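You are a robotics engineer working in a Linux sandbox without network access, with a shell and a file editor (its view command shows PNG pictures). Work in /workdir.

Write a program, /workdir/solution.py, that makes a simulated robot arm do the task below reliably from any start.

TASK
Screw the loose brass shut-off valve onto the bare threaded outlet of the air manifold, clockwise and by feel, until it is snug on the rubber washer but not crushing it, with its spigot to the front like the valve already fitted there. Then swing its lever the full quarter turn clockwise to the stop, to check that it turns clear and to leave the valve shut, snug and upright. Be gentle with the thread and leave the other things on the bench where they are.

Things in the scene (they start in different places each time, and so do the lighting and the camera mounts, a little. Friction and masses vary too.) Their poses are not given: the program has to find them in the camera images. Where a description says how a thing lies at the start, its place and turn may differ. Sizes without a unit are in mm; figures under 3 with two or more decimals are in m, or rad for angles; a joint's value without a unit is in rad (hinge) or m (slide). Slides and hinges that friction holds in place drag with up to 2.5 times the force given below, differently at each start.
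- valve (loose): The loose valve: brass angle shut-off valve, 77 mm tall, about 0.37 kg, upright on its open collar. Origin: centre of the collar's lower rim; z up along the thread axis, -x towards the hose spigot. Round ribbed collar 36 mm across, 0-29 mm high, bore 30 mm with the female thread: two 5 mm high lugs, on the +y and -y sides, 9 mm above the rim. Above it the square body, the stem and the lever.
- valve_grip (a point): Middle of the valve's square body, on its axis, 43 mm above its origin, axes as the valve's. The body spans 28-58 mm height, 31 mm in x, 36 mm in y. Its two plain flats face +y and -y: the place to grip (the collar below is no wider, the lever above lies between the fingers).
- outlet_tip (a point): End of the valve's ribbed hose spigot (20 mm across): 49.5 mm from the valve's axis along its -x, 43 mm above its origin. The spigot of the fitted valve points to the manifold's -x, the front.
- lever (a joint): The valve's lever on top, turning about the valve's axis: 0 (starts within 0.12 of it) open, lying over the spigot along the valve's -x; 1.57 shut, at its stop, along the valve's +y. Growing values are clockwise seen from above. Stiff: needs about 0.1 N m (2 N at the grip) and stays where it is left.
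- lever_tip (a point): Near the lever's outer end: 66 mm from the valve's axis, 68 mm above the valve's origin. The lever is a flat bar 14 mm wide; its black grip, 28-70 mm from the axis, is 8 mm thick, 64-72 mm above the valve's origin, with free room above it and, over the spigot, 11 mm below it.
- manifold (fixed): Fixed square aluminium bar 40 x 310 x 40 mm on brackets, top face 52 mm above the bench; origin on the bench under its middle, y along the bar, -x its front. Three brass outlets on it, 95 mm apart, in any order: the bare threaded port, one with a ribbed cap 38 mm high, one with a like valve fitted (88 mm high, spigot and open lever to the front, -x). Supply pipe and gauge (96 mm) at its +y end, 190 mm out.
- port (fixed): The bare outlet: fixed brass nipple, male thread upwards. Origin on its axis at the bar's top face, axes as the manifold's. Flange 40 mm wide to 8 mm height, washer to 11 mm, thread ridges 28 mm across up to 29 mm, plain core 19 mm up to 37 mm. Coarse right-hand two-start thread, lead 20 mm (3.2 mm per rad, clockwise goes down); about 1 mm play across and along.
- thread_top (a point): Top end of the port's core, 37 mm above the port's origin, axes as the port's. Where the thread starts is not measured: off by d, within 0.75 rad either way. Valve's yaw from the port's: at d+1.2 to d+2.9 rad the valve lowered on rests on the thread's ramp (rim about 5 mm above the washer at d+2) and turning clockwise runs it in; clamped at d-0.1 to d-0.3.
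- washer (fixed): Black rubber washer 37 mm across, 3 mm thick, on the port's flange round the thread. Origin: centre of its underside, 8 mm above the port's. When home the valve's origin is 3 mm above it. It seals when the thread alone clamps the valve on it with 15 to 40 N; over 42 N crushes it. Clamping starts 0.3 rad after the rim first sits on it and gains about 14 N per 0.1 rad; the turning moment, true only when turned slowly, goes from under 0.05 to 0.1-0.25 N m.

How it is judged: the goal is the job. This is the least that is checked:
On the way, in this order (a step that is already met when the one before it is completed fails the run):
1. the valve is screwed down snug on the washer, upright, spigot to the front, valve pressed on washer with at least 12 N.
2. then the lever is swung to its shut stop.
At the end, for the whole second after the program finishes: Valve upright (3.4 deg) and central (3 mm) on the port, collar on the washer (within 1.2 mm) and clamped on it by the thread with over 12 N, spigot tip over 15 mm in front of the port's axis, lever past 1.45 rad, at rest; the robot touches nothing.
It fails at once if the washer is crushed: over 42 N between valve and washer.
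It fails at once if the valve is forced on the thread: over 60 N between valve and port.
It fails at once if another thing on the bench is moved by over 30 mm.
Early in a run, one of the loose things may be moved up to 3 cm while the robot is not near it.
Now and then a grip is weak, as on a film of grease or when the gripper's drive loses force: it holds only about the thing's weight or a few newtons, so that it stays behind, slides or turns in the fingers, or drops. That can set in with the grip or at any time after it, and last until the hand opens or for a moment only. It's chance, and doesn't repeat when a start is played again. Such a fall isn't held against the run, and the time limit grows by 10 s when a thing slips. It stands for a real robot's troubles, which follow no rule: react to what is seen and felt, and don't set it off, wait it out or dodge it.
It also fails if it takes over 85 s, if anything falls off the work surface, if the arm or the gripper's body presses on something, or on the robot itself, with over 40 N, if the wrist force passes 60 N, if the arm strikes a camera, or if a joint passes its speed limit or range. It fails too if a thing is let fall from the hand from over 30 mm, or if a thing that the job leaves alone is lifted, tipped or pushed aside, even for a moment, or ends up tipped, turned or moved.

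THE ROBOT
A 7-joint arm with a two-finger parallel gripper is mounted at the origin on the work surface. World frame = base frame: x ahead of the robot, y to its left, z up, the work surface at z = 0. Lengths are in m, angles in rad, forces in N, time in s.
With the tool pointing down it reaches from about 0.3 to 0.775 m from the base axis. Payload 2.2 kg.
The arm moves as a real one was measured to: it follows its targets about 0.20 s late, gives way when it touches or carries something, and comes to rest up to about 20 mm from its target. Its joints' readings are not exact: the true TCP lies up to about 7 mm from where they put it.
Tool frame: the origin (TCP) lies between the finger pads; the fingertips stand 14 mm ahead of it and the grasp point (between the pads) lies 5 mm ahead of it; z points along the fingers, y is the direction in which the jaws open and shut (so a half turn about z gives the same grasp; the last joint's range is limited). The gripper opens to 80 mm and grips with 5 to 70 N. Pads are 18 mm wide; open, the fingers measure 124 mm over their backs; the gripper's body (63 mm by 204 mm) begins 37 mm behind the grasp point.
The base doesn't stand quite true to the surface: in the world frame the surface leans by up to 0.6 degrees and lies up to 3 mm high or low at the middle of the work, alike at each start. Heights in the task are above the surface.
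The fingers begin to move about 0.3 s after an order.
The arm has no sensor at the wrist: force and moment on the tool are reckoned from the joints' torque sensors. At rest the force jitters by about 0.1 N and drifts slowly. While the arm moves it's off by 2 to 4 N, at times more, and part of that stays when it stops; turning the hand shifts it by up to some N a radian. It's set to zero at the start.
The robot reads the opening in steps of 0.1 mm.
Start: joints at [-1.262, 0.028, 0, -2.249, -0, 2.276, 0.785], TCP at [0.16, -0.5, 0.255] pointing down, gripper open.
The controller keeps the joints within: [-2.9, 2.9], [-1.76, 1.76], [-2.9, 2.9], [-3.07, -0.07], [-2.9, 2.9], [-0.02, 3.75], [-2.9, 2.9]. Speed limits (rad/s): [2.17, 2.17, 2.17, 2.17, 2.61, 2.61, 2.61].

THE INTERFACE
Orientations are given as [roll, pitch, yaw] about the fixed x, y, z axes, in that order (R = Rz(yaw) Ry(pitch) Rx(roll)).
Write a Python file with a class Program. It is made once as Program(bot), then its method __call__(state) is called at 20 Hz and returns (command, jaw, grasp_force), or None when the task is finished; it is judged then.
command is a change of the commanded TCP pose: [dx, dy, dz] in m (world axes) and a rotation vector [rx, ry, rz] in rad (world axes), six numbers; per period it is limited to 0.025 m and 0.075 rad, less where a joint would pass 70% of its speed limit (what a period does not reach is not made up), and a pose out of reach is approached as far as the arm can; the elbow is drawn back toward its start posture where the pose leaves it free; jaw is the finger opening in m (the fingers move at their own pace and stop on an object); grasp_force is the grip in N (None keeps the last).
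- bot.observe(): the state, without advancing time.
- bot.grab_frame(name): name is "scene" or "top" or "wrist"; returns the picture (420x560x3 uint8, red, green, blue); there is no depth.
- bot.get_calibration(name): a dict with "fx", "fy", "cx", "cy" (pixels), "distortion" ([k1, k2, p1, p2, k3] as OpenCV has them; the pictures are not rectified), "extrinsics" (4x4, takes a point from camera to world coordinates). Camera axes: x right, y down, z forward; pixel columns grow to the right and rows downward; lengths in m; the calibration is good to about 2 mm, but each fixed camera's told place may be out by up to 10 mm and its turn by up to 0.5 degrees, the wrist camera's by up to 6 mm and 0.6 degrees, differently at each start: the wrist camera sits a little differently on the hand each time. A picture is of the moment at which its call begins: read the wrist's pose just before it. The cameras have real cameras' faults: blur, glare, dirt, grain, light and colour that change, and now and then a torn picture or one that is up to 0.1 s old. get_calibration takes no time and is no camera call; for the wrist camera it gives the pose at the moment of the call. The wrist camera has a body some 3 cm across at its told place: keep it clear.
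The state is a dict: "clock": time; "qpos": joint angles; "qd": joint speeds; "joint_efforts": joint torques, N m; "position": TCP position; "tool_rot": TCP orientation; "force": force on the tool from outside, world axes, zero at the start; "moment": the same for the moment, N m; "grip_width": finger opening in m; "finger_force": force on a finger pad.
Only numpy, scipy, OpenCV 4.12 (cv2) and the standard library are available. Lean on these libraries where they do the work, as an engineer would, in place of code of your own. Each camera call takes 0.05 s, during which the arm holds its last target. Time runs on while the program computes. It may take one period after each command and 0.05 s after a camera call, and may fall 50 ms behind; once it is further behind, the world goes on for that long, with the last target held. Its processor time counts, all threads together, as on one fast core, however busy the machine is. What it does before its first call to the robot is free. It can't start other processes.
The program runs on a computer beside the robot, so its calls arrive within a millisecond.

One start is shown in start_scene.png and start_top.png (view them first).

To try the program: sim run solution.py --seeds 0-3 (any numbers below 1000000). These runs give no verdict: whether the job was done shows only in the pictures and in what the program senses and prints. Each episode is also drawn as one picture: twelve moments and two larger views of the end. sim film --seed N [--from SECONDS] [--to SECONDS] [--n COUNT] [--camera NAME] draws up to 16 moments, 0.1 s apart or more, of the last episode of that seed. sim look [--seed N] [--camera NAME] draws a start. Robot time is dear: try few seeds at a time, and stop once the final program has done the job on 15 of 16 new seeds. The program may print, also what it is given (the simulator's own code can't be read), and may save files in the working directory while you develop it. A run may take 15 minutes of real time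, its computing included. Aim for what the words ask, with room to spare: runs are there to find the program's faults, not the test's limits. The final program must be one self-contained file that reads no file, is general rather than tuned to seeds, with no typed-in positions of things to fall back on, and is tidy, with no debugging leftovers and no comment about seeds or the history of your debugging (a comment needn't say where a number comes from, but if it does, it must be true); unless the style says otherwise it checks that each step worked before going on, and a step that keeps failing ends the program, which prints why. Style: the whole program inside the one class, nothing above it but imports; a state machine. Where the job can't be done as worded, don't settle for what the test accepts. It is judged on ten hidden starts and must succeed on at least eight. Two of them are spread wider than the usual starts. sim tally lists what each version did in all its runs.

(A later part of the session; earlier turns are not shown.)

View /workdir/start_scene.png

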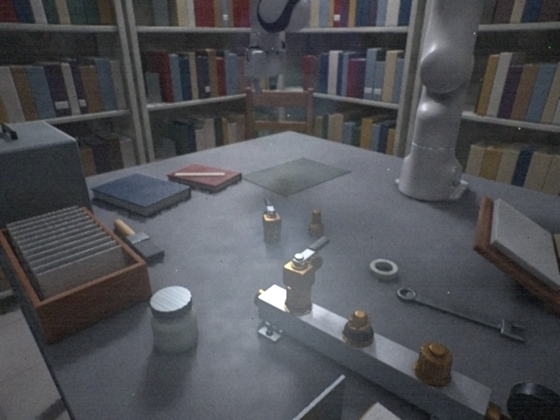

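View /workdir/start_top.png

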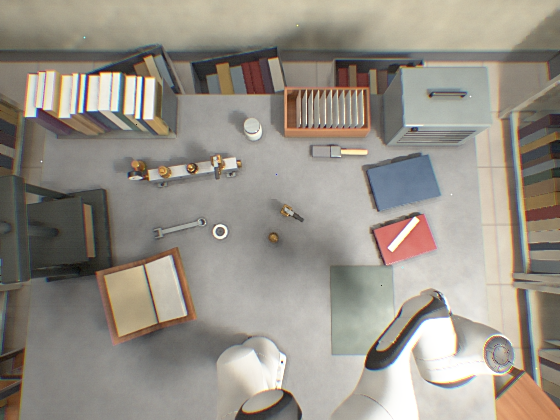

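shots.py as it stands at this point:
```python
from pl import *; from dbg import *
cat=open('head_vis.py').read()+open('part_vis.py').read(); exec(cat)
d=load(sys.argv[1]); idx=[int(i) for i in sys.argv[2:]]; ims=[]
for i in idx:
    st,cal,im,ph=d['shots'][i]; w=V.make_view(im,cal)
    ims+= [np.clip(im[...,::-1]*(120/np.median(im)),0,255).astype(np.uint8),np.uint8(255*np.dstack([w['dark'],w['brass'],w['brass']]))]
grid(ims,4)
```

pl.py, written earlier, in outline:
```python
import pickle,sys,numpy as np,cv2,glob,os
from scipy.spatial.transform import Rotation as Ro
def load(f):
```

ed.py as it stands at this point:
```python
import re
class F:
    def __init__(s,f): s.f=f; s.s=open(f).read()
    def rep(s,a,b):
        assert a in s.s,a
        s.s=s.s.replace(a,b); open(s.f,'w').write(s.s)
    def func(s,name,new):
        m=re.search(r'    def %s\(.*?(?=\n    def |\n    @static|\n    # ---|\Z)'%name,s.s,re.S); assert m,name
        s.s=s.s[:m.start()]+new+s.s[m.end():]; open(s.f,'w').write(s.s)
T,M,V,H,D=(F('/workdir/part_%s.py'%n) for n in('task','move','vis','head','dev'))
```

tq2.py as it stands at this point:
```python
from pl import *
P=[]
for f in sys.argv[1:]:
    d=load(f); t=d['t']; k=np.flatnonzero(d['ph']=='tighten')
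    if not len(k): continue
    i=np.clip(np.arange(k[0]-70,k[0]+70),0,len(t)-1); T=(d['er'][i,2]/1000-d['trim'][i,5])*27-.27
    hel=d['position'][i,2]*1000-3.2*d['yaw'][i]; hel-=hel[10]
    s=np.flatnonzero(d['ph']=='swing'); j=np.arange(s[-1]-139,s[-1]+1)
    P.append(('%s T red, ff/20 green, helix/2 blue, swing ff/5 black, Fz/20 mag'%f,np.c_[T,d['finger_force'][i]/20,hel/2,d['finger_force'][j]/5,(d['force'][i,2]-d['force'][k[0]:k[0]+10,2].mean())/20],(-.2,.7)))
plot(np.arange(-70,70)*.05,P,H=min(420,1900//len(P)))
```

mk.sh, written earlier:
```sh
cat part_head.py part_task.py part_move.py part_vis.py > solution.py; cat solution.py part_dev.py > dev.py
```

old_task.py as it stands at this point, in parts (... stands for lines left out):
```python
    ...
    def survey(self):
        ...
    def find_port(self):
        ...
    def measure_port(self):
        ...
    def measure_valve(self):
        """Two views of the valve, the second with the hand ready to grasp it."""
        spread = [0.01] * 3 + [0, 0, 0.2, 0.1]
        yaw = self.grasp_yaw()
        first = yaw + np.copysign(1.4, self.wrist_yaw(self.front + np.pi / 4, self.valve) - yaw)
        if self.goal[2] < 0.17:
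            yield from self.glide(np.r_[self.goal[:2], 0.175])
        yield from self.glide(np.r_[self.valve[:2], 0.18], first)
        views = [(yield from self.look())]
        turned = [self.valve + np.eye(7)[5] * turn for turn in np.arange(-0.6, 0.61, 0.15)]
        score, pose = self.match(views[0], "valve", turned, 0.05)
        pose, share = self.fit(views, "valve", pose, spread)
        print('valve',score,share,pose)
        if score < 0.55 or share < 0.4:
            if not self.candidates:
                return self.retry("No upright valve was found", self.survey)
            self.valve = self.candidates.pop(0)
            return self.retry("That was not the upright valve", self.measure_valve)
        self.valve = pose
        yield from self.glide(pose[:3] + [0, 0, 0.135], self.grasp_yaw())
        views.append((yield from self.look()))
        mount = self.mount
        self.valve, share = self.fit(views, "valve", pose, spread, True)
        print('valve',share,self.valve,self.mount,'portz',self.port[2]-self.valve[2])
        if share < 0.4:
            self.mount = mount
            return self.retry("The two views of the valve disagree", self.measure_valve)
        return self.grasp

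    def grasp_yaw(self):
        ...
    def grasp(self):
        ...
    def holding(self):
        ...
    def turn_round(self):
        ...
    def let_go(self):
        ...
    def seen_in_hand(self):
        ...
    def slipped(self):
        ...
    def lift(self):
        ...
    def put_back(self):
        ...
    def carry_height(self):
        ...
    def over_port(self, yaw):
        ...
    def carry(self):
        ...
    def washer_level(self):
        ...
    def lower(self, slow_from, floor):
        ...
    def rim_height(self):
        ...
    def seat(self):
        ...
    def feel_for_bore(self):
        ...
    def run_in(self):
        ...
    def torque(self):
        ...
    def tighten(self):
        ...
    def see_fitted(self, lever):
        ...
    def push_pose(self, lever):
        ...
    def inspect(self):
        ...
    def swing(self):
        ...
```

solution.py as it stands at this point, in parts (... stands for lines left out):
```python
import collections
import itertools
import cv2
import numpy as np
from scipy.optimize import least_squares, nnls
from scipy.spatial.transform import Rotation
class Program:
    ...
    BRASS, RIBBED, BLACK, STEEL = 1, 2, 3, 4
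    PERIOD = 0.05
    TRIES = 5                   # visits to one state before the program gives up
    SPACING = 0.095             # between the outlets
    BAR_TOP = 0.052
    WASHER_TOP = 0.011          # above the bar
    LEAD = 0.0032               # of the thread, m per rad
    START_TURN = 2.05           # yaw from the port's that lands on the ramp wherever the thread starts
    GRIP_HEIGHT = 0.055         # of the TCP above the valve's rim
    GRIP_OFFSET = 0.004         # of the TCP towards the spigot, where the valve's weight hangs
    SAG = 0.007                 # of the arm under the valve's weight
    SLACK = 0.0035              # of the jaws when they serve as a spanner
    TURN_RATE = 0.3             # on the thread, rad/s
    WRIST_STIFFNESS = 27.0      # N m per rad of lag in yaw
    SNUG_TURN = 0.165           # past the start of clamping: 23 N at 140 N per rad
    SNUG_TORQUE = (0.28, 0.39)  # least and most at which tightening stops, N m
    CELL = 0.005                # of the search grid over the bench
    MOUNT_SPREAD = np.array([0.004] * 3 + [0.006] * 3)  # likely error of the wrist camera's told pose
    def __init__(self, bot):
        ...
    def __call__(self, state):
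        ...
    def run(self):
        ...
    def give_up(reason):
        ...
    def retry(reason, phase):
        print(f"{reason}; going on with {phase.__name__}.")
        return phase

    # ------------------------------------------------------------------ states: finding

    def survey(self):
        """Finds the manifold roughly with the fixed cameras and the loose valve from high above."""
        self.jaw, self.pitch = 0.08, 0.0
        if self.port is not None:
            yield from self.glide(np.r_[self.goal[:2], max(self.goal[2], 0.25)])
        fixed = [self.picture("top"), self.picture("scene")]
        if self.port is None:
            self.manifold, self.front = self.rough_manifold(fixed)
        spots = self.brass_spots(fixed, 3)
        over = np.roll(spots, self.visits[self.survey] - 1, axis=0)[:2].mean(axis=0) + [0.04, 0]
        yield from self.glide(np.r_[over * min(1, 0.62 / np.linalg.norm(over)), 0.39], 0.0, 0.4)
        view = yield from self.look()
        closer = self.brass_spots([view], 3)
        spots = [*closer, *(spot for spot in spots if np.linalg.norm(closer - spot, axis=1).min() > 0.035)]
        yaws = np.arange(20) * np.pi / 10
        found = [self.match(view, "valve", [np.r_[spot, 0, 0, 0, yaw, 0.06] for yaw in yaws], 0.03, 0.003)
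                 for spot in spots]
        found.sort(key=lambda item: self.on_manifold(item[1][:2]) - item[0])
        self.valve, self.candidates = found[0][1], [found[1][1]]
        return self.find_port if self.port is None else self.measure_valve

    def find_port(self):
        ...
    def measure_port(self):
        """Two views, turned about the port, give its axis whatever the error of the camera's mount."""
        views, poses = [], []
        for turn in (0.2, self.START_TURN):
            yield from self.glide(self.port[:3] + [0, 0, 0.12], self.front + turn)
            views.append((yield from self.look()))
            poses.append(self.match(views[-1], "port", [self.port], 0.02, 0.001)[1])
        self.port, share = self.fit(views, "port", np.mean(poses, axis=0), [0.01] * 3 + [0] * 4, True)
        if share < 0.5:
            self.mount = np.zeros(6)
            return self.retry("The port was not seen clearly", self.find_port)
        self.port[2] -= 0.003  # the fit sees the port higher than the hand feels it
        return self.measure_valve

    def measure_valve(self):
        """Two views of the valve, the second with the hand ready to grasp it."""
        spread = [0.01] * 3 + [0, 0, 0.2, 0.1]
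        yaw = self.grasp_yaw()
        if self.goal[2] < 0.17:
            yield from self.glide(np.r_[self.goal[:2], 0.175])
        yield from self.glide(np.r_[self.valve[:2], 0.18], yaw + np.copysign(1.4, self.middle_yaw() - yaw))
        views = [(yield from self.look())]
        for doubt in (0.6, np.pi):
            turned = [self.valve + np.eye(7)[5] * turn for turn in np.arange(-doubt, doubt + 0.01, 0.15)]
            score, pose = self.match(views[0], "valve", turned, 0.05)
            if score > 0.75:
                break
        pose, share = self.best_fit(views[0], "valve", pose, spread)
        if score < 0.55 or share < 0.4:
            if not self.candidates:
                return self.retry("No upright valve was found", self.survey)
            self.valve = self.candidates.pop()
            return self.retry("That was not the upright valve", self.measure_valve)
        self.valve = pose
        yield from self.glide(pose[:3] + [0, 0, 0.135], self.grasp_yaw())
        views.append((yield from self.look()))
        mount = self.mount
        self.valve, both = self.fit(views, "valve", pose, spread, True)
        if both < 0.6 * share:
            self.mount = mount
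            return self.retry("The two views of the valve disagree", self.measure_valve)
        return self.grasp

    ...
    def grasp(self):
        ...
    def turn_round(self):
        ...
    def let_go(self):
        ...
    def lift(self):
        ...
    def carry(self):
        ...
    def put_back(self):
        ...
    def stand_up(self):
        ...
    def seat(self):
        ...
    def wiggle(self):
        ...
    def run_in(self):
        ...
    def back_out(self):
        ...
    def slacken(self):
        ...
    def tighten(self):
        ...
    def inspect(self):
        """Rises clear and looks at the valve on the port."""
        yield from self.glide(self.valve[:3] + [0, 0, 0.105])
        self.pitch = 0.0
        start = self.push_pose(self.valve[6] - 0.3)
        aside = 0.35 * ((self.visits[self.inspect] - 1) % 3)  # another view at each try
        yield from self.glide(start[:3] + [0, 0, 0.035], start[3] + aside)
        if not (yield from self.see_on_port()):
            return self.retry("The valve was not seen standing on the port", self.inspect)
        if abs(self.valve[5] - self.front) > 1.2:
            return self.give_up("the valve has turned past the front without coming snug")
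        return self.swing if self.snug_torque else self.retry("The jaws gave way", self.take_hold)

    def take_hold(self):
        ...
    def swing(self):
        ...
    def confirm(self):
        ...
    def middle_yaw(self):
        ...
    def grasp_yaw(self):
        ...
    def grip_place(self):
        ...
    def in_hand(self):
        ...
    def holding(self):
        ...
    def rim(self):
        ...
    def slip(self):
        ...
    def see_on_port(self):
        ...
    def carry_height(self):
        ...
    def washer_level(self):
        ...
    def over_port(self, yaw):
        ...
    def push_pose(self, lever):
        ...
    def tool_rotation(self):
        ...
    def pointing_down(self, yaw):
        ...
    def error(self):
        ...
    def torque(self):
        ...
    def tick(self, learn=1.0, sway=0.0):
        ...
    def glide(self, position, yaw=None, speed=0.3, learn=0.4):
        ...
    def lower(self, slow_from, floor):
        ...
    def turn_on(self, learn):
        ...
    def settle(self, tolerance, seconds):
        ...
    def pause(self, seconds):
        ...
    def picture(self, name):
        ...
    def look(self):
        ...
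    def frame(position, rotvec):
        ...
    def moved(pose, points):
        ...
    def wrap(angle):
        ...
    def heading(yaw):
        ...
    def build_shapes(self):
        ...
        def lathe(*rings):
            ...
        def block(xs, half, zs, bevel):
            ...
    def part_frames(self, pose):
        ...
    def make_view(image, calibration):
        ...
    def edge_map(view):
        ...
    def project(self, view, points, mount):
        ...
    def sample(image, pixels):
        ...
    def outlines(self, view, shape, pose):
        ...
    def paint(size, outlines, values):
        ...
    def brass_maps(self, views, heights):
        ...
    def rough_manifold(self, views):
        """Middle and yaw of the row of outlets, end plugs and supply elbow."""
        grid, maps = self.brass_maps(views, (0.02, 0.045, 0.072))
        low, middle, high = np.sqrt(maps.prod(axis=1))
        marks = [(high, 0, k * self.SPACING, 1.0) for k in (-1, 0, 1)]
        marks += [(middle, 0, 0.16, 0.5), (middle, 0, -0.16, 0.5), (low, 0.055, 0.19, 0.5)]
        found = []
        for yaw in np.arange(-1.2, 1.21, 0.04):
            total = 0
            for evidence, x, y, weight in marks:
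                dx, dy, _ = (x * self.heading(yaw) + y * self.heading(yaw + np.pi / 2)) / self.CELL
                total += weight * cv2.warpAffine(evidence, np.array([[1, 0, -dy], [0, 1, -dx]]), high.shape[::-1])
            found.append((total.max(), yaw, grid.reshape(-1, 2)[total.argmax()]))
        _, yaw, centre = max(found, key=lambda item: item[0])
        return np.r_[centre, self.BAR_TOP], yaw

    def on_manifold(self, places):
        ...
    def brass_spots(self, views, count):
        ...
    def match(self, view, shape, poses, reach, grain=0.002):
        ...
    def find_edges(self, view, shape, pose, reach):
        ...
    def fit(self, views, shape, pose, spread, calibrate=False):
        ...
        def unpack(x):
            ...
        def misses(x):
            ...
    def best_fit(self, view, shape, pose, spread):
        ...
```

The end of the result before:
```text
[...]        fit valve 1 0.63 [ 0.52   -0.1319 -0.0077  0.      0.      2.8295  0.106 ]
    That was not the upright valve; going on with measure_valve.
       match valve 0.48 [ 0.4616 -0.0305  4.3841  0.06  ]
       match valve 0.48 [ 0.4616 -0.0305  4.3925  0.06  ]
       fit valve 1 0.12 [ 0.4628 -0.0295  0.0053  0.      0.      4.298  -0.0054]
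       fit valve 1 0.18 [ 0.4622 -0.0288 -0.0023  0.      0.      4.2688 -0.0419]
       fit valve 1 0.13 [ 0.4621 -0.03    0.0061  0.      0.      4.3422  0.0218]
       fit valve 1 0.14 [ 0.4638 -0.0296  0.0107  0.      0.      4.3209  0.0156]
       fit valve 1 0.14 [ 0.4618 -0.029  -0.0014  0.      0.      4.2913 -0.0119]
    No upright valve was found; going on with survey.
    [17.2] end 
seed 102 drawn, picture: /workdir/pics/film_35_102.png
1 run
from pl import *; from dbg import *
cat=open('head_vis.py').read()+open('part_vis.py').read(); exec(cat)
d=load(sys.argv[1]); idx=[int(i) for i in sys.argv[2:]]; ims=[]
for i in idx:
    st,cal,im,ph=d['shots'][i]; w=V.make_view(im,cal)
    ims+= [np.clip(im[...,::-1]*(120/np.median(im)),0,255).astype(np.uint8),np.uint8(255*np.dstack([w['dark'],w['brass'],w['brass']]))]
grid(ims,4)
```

```bash
cd /workdir && python3 shots.py data/r693_.pkl 2 3 6 7
```

View /workdir/m.png

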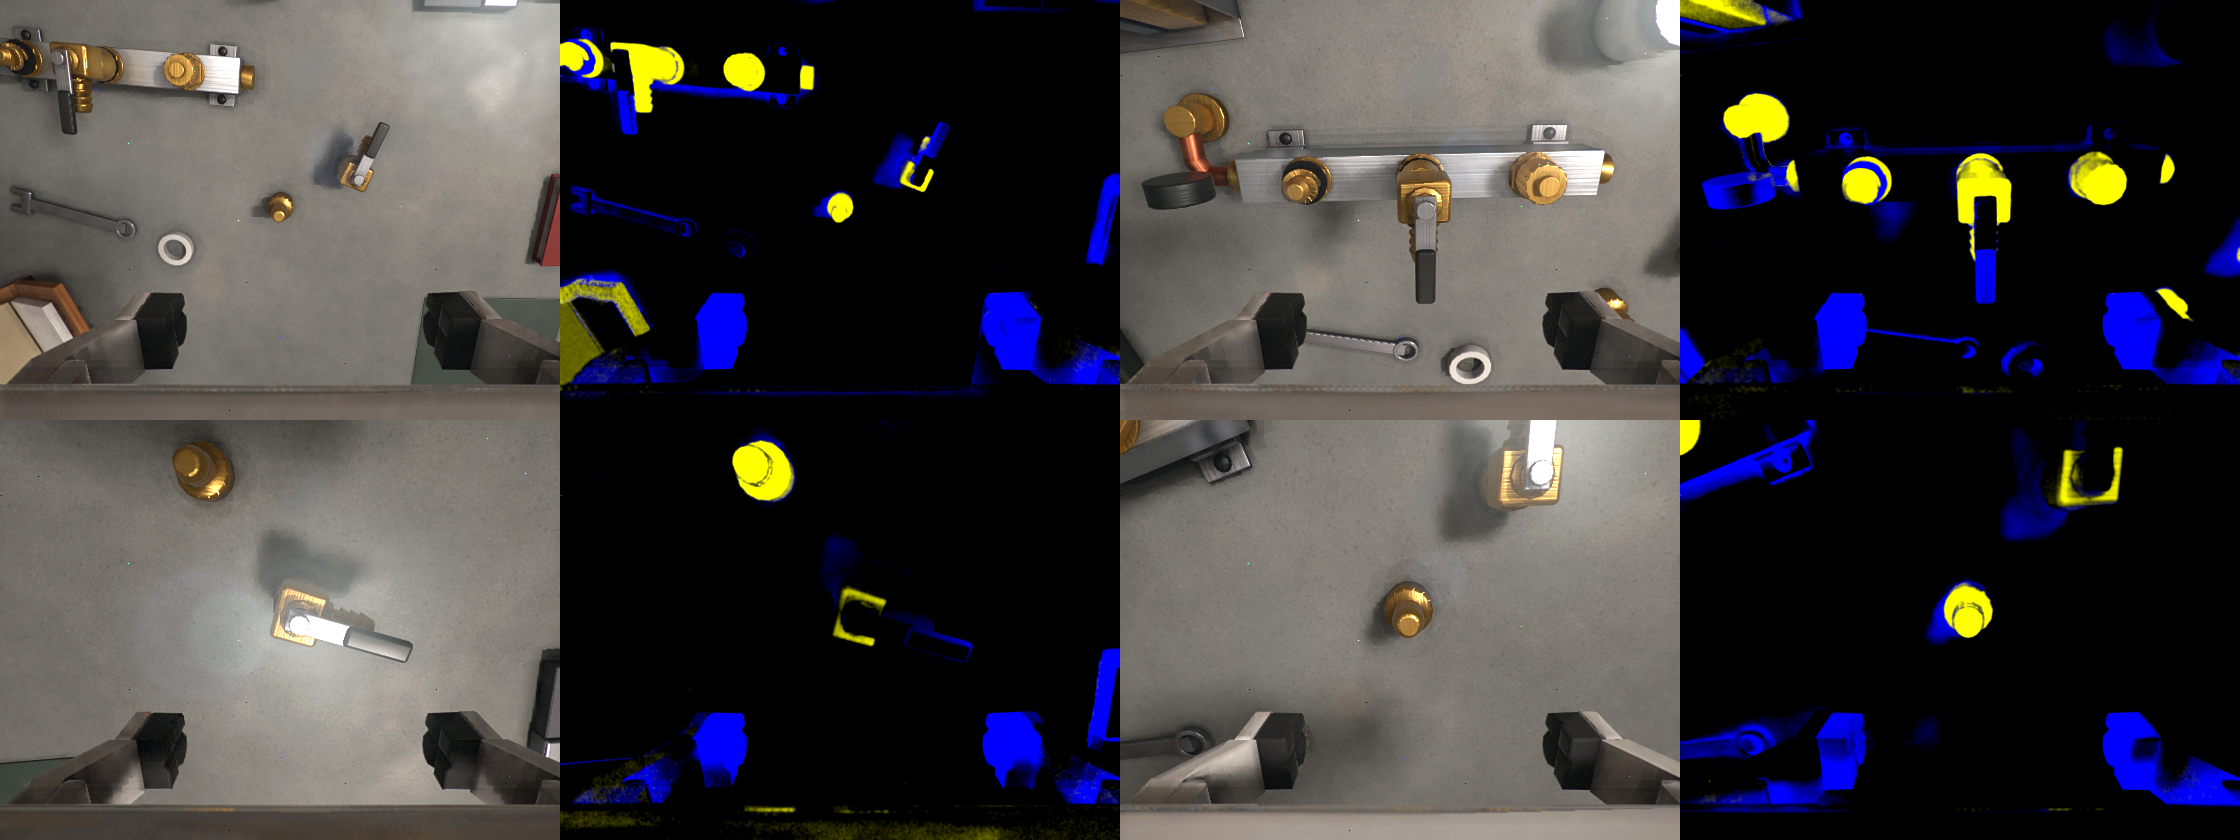

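```bash
cd /workdir && cat > sv.py <<'E'
from pl import *; import time
from solution import Program
for f in sys.argv[1:]:
    d=load(f); v=Program.__new__(Program); v.shapes=v.build_shapes(); v.mount=np.zeros(6)
    W=[v.make_view(s[2],s[1]) for s in d['shots'][:3]]
    v.manifold,v.front=v.rough_manifold(W[:2]); spots=v.brass_spots(W[:2],3); closer=v.brass_spots(W[2:],3)
    spots=[*closer,*(s for s in spots if np.linalg.norm(closer-s,axis=1).min()>.035)]
    out=[]; t=time.time()
    for s in spots:
        sc,p=v.match(W[2],'valve',[np.r_[s,0,0,0,y,.06] for y in np.arange(20)*np.pi/10],.03,.003)
        t=time.time()
        try: q,sh=v.fit(W[2:],'valve',p,[.01,.01,.003,0,0,.2,.03])
        except Exception as e: sh=-1; print(repr(e))
        out.append('%.2f/%.2f@%.2f,%.2f'%(sc,sh,*p[:2]))
    print(f[5:11],*sorted(out,reverse=True),'%.2f'%(time.time()-t))
E
python3 sv.py data/r693_.pkl data/r3261*.pkl data/r955*.pkl data/r287*.pkl
```

```text
r693_. 0.56/0.88@0.52,-0.14 0.56/0.20@0.47,-0.04 0.46/0.11@0.64,0.01 0.45/0.15@0.33,0.29 0.34/0.16@0.29,0.28 0.07
r32613 0.64/0.53@0.56,-0.30 0.53/0.26@0.38,0.00 0.44/0.28@0.26,0.33 0.37/0.69@0.56,-0.28 0.00/0.00@0.78,-0.12 0.04
r32614 0.78/0.88@0.54,-0.17 0.57/0.44@0.69,-0.31 0.57/0.14@0.41,-0.06 0.47/0.23@0.55,-0.06 0.06
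r32615 0.78/0.89@0.51,-0.20 0.54/0.19@0.40,-0.06 0.38/0.19@0.52,-0.05 0.28/0.15@0.27,0.28 0.07
r32616 0.86/0.89@0.57,-0.35 0.62/0.22@0.45,-0.06 0.51/0.26@0.61,0.03 0.23/0.15@0.23,0.29 0.06
r9551_ 0.63/0.33@0.44,-0.37 0.49/0.27@0.54,-0.06 0.49/0.25@0.44,-0.03 0.22/0.01@0.31,0.24 0.07
r9552_ 0.71/0.78@0.53,-0.23 0.55/0.19@0.39,-0.03 0.51/0.17@0.61,-0.18 0.29/0.09@0.21,0.24 0.06
r9554_ 0.87/0.85@0.44,-0.40 0.59/0.23@0.45,-0.05 0.59/0.22@0.49,0.09 0.17/0.45@0.68,-0.30 0.06
r9556_ 0.81/0.91@0.63,-0.37 0.79/0.90@0.63,-0.37 0.60/0.22@0.45,-0.00 0.59/0.22@0.70,-0.10 0.46/0.13@0.67,-0.18 0.06
r28765 0.77/0.75@0.49,-0.37 0.61/0.29@0.40,-0.05 0.47/0.04@0.57,-0.08 0.23/0.03@0.22,0.24 0.05
r28767 0.76/0.71@0.61,-0.18 0.50/0.35@0.66,0.23 0.42/0.16@0.42,-0.05 0.33/0.12@0.68,-0.07 0.25/0.08@0.25,0.25 0.06
r28769 0.67/0.91@0.53,-0.20 0.59/0.28@0.41,-0.03 0.38/0.09@0.61,-0.07 0.33/0.21@0.24,0.28 0.06
r28770 0.83/0.78@0.43,-0.39 0.55/0.20@0.43,-0.08 0.49/0.19@0.64,-0.19 0.06
```

```bash
cd /workdir && python3 - <<'E'
from ed import *
T.rep("""        yaws = np.arange(20) * np.pi / 10
        found = [self.match(view, "valve", [np.r_[spot, 0, 0, 0, yaw, 0.06] for yaw in yaws], 0.03, 0.003)
                 for spot in spots]
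        found.sort(key=lambda item: self.on_manifold(item[1][:2]) - item[0])
        self.valve, self.candidates = found[0][1], [found[1][1]]
""","""        found = []
        for spot in spots:
            poses = [np.r_[spot, 0, 0, 0, yaw, 0.06] for yaw in np.arange(20) * np.pi / 10]
            score, pose = self.match(view, "valve", poses, 0.03, 0.003)
            share = self.fit([view], "valve", pose, [0.01, 0.01, 0.003, 0, 0, 0.2, 0.03])[1]
            found.append((score + share - self.on_manifold(pose[:2]), pose))
        found.sort(key=lambda item: -item[0])
        self.valve, self.candidates = found[0][1], [pose for likeness, pose in found[1:2] if likeness > 0.7]
""")
T.rep("""        yaw = self.grasp_yaw()
        if self.goal[2] < 0.17:
            yield from self.glide(np.r_[self.goal[:2], 0.175])
        yield from self.glide(np.r_[self.valve[:2], 0.18], yaw + np.copysign(1.4, self.middle_yaw() - yaw))
""","""        yaw = self.grasp_yaw() + np.copysign(1.4, self.middle_yaw() - self.grasp_yaw())
        if self.goal[2] < 0.17:
            yield from self.glide(np.r_[self.goal[:2], 0.175])
        yield from self.glide(np.r_[self.valve[:2], 0.18] - 0.025 * self.other_view() * self.heading(yaw), yaw)
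""")
T.rep("if score < 0.55 or share < 0.4:","if share < 0.4:")
T.rep("self.front + turn)\n","self.front + turn - 0.4 * self.other_view())\n")
T.rep("""        aside = 0.35 * ((self.visits[self.inspect] - 1) % 3)  # another view at each try
""","")
T.rep("start[3] + aside)","start[3] + 0.35 * self.other_view())")
T.rep("np.roll(spots, self.visits[self.survey] - 1, axis=0)","np.roll(spots, self.other_view(), axis=0)")
H.rep('''        print(f"{reason}; going on with {phase.__name__}.")
        return phase
''','''        print(f"{reason}; going on with {phase.__name__}.")
        return phase

    def other_view(self):
        """0, 1 or 2 by turns, so that a state tried again looks from elsewhere, out of any glare."""
        return (self.visits[self.phase] - 1) % 3
''')
E
sh mk.sh; python3 -m pyflakes solution.py; awk 'length>120' solution.py; sim run solution.py --seeds 102,104-106 | tee f1.txt
```

```text
seed 102: ran (50.38 s, 2.02 s of it while the program computed)
  peaks (forces smoothed over 0.04 s; joint_speed as a share of its limit): {'wrist_N': 13.72, 'joint_speed': 0.5}
  printed:
    Done: snug at 0.39 N m, spigot +0.03 rad from the front, lever at 1.56 rad.
seed 104: ran (52.66 s, 1.46 s of it while the program computed)
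  peaks (forces smoothed over 0.04 s; joint_speed as a share of its limit): {'wrist_N': 8.76, 'joint_speed': 0.5}
  printed:
    Done: snug at 0.30 N m, spigot -0.50 rad from the front, lever at 1.55 rad.
seed 105: ran (61.07 s, 2.07 s of it while the program computed)
  peaks (forces smoothed over 0.04 s; joint_speed as a share of its limit): {'wrist_N': 9.09, 'joint_speed': 0.53}
  printed:
    Done: snug at 0.29 N m, spigot +0.05 rad from the front, lever at 1.57 rad.
seed 106: ran (50.23 s, 1.57 s of it while the program computed)
  peaks (forces smoothed over 0.04 s; joint_speed as a share of its limit): {'wrist_N': 9.22, 'joint_speed': 0.49}
  printed:
    Done: snug at 0.32 N m, spigot +0.28 rad from the front, lever at 1.57 rad.
seed 102 drawn, picture: /workdir/pics/film_39_102.png
seed 104 drawn, picture: /workdir/pics/film_39_104.png
seed 105 drawn, picture: /workdir/pics/film_39_105.png
seed 106 drawn, picture: /workdir/pics/film_39_106.png
4 run
```

```bash
cd /workdir && sim run dev.py --seeds 102,103,105 > out.txt; grep -E "seed|log|Done|fit fitted|run_in|wiggle|tighten|turn_round" out.txt; python3 tq2.py $(grep -o 'data/r.*pkl' out.txt); cp m.png m3.png; python3 - <<'E'
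from pl import *
import re
P=[]
for f in re.findall(r'data/r\S*pkl',open('out.txt').read()):
    d=load(f); k=np.flatnonzero(d['ph']=='tighten')[0]; i=np.arange(k-260,k+70)
    P.append((f+' force',d['force'][i]-d['force'][k+60:k+64].mean(0),(-12,12))); P.append(('pos err xy, trim xy',np.c_[d['ep'][i,:2],d['trim'][i,:2]*1000-d['trim'][i[0],:2]*1000],(-12,12)))
plot(np.arange(-260,70)*.05,P,H=260)
E
```

View /workdir/m3.png

View /workdir/m.png

```text
seed 102: ran (50.78 s, 2.33 s of it while the program computed)
    log data/r13011_.pkl
    [28.3] run_in ('rim 4.4 yaw 2.04', array([0.6611, 0.2597, 0.0616]), array([0.6609, 0.2607]))
    [33.9] tighten 
       fit fitted 1 0.72 [ 0.6573  0.2623  0.0575  0.      0.     -0.0947  0.017 ]
       fit fitted 1 0.67 [ 0.6616  0.2629  0.0606  0.      0.     -0.0869  1.56  ]
    Done: snug at 0.41 N m, spigot +0.02 rad from the front, lever at 1.56 rad.
seed 103: ran (60.18 s, 2.23 s of it while the program computed)
    log data/r13009_.pkl
    [19.6] turn_round 
    [39.0] run_in ('rim 4.5 yaw 2.03', array([0.64  , 0.1304, 0.0673]), array([0.6394, 0.1305]))
    [43.4] tighten 
       fit fitted 1 0.81 [0.6387 0.1304 0.0628 0.     0.     0.5628 0.0203]
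       fit fitted 1 0.71 [0.6393 0.1305 0.0634 0.     0.     0.5631 1.5767]
    Done: snug at 0.28 N m, spigot +0.45 rad from the front, lever at 1.58 rad.
seed 105: ran (60.37 s, 1.37 s of it while the program computed)
    log data/r13012_.pkl
    [19.2] turn_round 
    [37.8] run_in ('rim 7.2 yaw 2.03', array([ 0.6729, -0.0799,  0.0705]), array([ 0.673 , -0.0798]))
    [43.5] tighten 
       fit fitted 1 0.79 [ 0.6722 -0.0792  0.0643  0.      0.      0.0492  0.0984]
       fit fitted 1 0.74 [ 0.6734 -0.0796  0.0653  0.      0.      0.0373  1.5654]
    Done: snug at 0.29 N m, spigot +0.05 rad from the front, lever at 1.57 rad.
seed 102 drawn, picture: /workdir/pics/film_42_102.png
seed 103 drawn, picture: /workdir/pics/film_42_103.png
seed 105 drawn, picture: /workdir/pics/film_42_105.png
```

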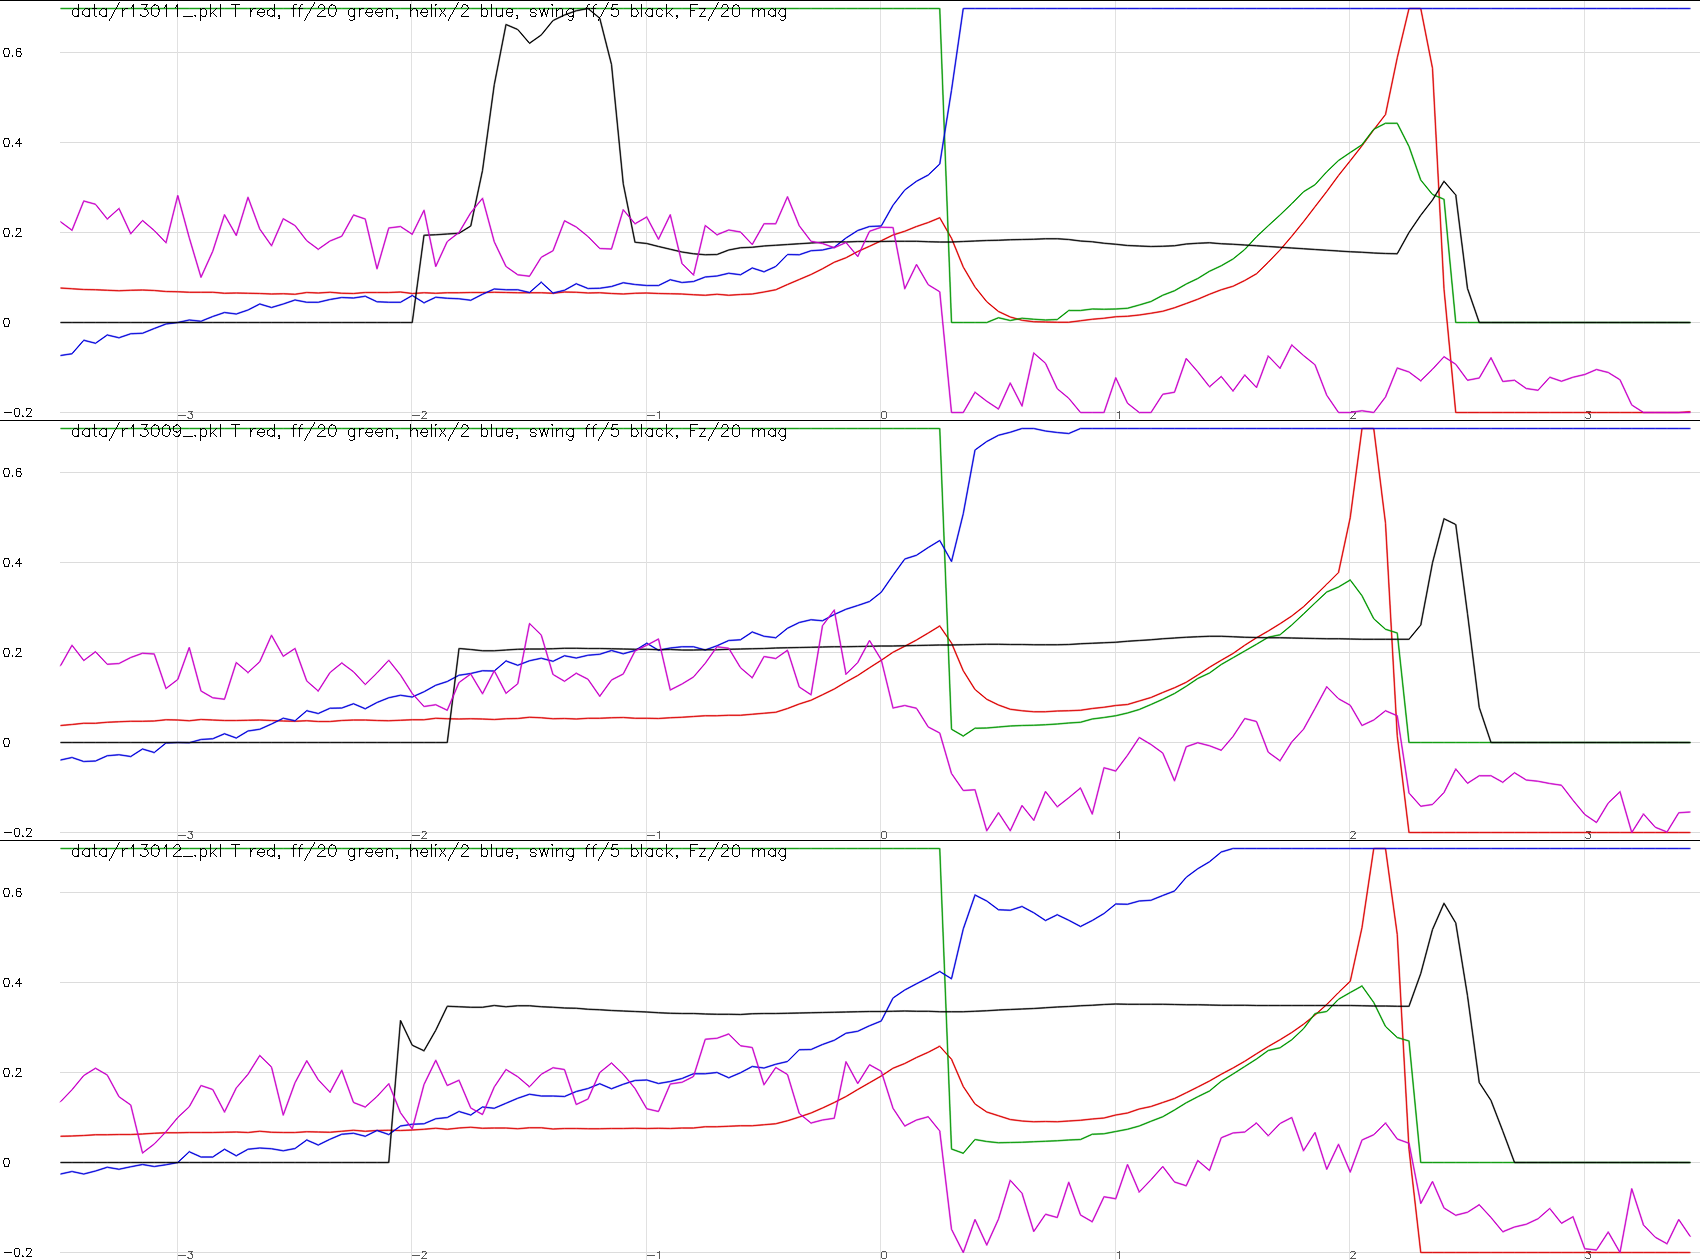

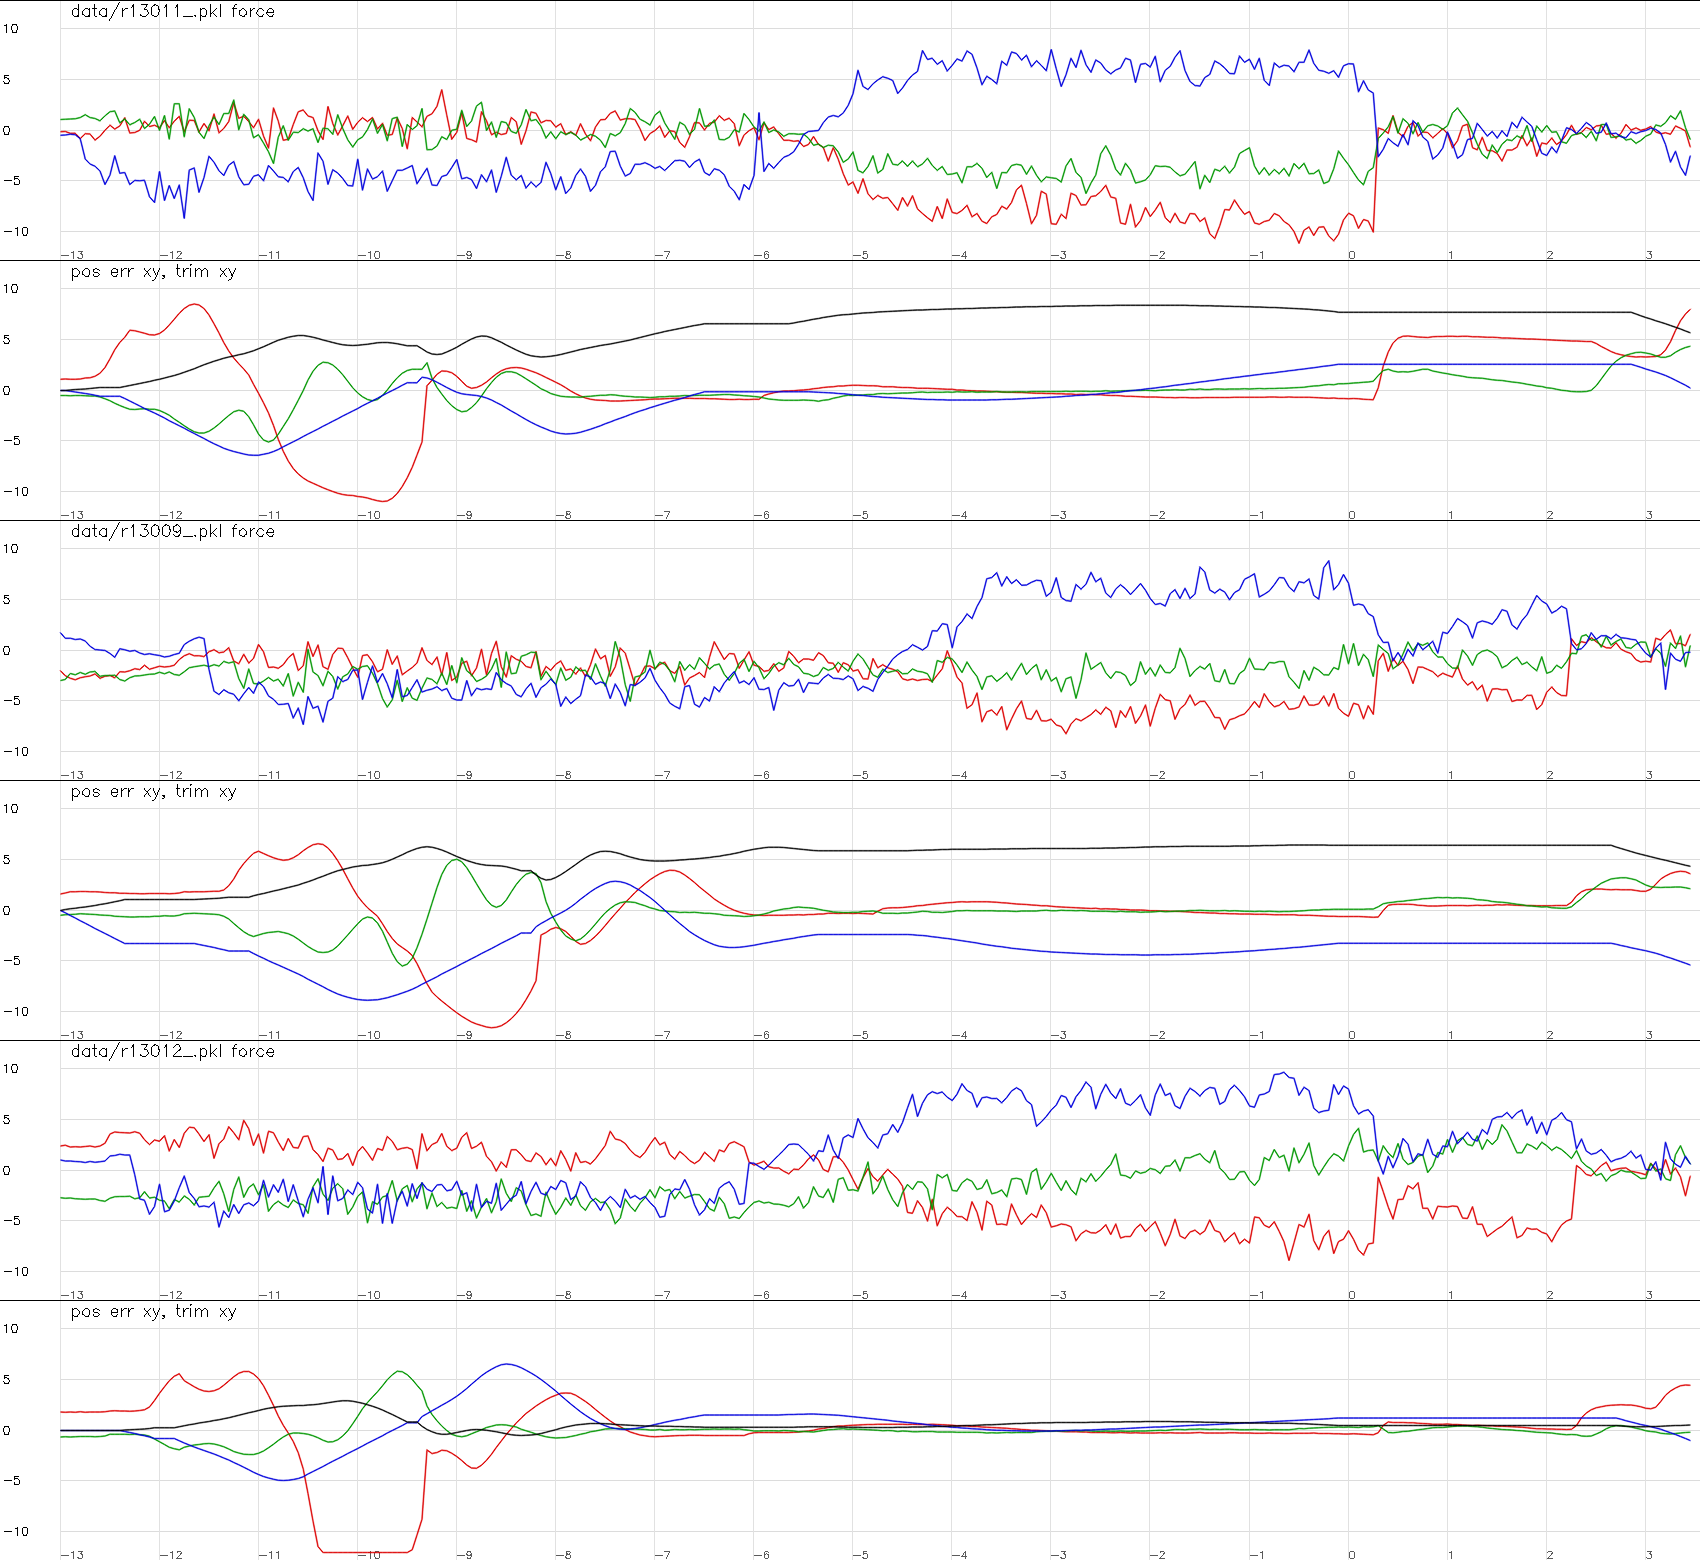

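```bash
cd /workdir && python3 - <<'E'
from pl import *
for f in ['data/r13011_.pkl','data/r21773_.pkl','data/r28770_.pkl']:
    d=load(f); v=d['attrs']['valve']; m=np.flatnonzero(d['ph']=='swing')[36:72:3]; Rv=Ro.from_euler('z',v[5]).inv(); print(f)
    for i in m:
        tips=[Rv.apply(d['position'][i]+d['R'][i].apply([x,y,.014])-v[:3])*1000 for y in(-.04,.04) for x in(-.009,.009)]
        print('  ff %.1f'%d['finger_force'][i],*[t.round(0) for t in tips],'F',(d['force'][i]-d['force'][m[0]-6:m[0]].mean(0)).round(0))
E
```

```text
data/r13011_.pkl
  ff 0.0 [-48. -39.  59.] [-51. -21.  59.] [ 31. -26.  59.] [28. -8. 59.] F [-0. -1. -1.]
  ff 0.0 [-48. -37.  59.] [-50. -19.  59.] [ 31. -27.  60.] [29. -9. 60.] F [-1. -0. -1.]
  ff 0.0 [-49. -34.  59.] [-50. -16.  59.] [ 31. -29.  59.] [ 30. -11.  59.] F [-1. -1. -1.]
  ff 0.0 [-51. -29.  59.] [-51. -11.  59.] [ 29. -31.  59.] [ 29. -13.  59.] F [ 1.  2. -1.]
  ff 1.0 [-52. -25.  59.] [-50.  -7.  59.] [ 28. -32.  59.] [ 29. -14.  59.] F [-2. -2. -0.]
  ff 1.0 [-52. -23.  59.] [-49.  -5.  59.] [ 27. -35.  59.] [ 30. -18.  59.] F [-3. -1.  0.]
  ff 2.6 [-53. -20.  58.] [-48.  -3.  58.] [ 25. -39.  58.] [ 29. -21.  58.] F [-4. -4.  4.]
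  ff 3.1 [-54. -20.  58.] [-48.  -2.  58.] [ 23. -44.  58.] [ 28. -26.  58.] F [-4. -5.  4.]
  ff 3.4 [-55. -19.  58.] [-48.  -2.  58.] [ 19. -48.  58.] [ 26. -32.  58.] F [-5. -6.  4.]
  ff 3.4 [-56. -17.  59.] [-48.  -1.  58.] [ 16. -52.  59.] [ 24. -36.  59.] F [-2. -7.  3.]
  ff 0.9 [-57.  -8.  59.] [-48.   7.  59.] [ 12. -49.  59.] [ 21. -33.  59.] F [ 2. -0.  1.]
  ff 0.8 [-59.   5.  60.] [-49.  20.  60.] [  7. -41.  60.] [ 17. -26.  60.] F [-0. -3. -3.]
data/r21773_.pkl
  ff 0.0 [-42. -35.  58.] [-44. -17.  58.] [ 37. -26.  58.] [35. -8. 58.] F [-0. -0. -0.]
  ff 0.0 [-44. -32.  56.] [-45. -14.  56.] [ 36. -29.  56.] [ 35. -11.  56.] F [-2. -1. -1.]
  ff 0.0 [-46. -29.  55.] [-45. -11.  55.] [ 34. -31.  55.] [ 35. -13.  55.] F [-1.  0. -1.]
  ff 0.0 [-48. -25.  56.] [-46.  -7.  56.] [ 32. -33.  56.] [ 33. -15.  56.] F [-1.  0.  2.]
  ff 1.4 [-50. -22.  57.] [-47.  -5.  57.] [ 29. -36.  57.] [ 32. -18.  57.] F [ 2. -3. -2.]
  ff 1.5 [-52. -22.  57.] [-47.  -5.  57.] [ 26. -42.  58.] [ 30. -24.  57.] F [ 2. -4.  0.]
  ff 2.1 [-53. -20.  57.] [-48.  -3.  57.] [ 22. -45.  58.] [ 28. -28.  58.] F [ 2. -5. -1.]
  ff 2.3 [-55. -18.  58.] [-48.  -1.  58.] [ 19. -48.  59.] [ 25. -32.  58.] F [ 3. -7. -2.]
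  ff 2.0 [-57. -13.  59.] [-49.   3.  59.] [ 14. -49.  59.] [ 22. -33.  59.] F [ 2. -6. -0.]
  ff 1.4 [-57.  -3.  59.] [-48.  12.  59.] [ 11. -45.  59.] [ 20. -29.  59.] F [ 2. -5.  2.]
  ff 1.4 [-57.   5.  59.] [-47.  20.  59.] [  8. -41.  59.] [ 18. -27.  59.] F [ 2. -3. -1.]
  ff 1.3 [-58.  10.  60.] [-46.  24.  60.] [  4. -41.  60.] [ 15. -27.  60.] F [ 2. -5. -1.]
data/r28770_.pkl
  ff 0.0 [-47. -32.  62.] [-48. -14.  62.] [ 33. -26.  63.] [31. -8. 63.] F [ 1.  1. -1.]
  ff 0.0 [-47. -31.  63.] [-48. -13.  63.] [ 33. -28.  63.] [ 32. -10.  63.] F [ 1.  1. -2.]
  ff 0.0 [-47. -28.  62.] [-47. -10.  63.] [ 32. -30.  63.] [ 33. -12.  63.] F [2. 0. 1.]
  ff 0.0 [-48. -24.  62.] [-46.  -6.  62.] [ 31. -32.  63.] [ 33. -14.  63.] F [1. 1. 1.]
  ff 1.4 [-49. -19.  62.] [-46.  -1.  62.] [ 30. -33.  63.] [ 33. -15.  63.] F [ 1. -1.  1.]
  ff 1.8 [-49. -20.  62.] [-45.  -2.  62.] [ 29. -39.  62.] [ 33. -21.  62.] F [-3. -2.  1.]
  ff 2.0 [-50. -19.  61.] [-44.  -2.  61.] [ 26. -43.  61.] [ 32. -26.  61.] F [-3. -2.  3.]
  ff 2.1 [-51. -14.  60.] [-44.   2.  60.] [ 23. -44.  60.] [ 30. -28.  60.] F [-2. -3.  2.]
  ff 1.8 [-52.  -8.  60.] [-44.   9.  60.] [ 20. -43.  60.] [ 28. -27.  60.] F [-0. -2.  1.]
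  ff 1.7 [-52.  -2.  60.] [-43.  14.  60.] [ 17. -43.  60.] [ 26. -28.  60.] F [ 1. -4.  2.]
  ff 1.7 [-52.   3.  60.] [-42.  17.  60.] [ 13. -44.  60.] [ 24. -29.  60.] F [ 1. -4.  2.]
  ff 1.6 [-52.   7.  60.] [-41.  20.  60.] [  9. -44.  60.] [ 21. -31.  60.] F [-0. -5.  2.]
```

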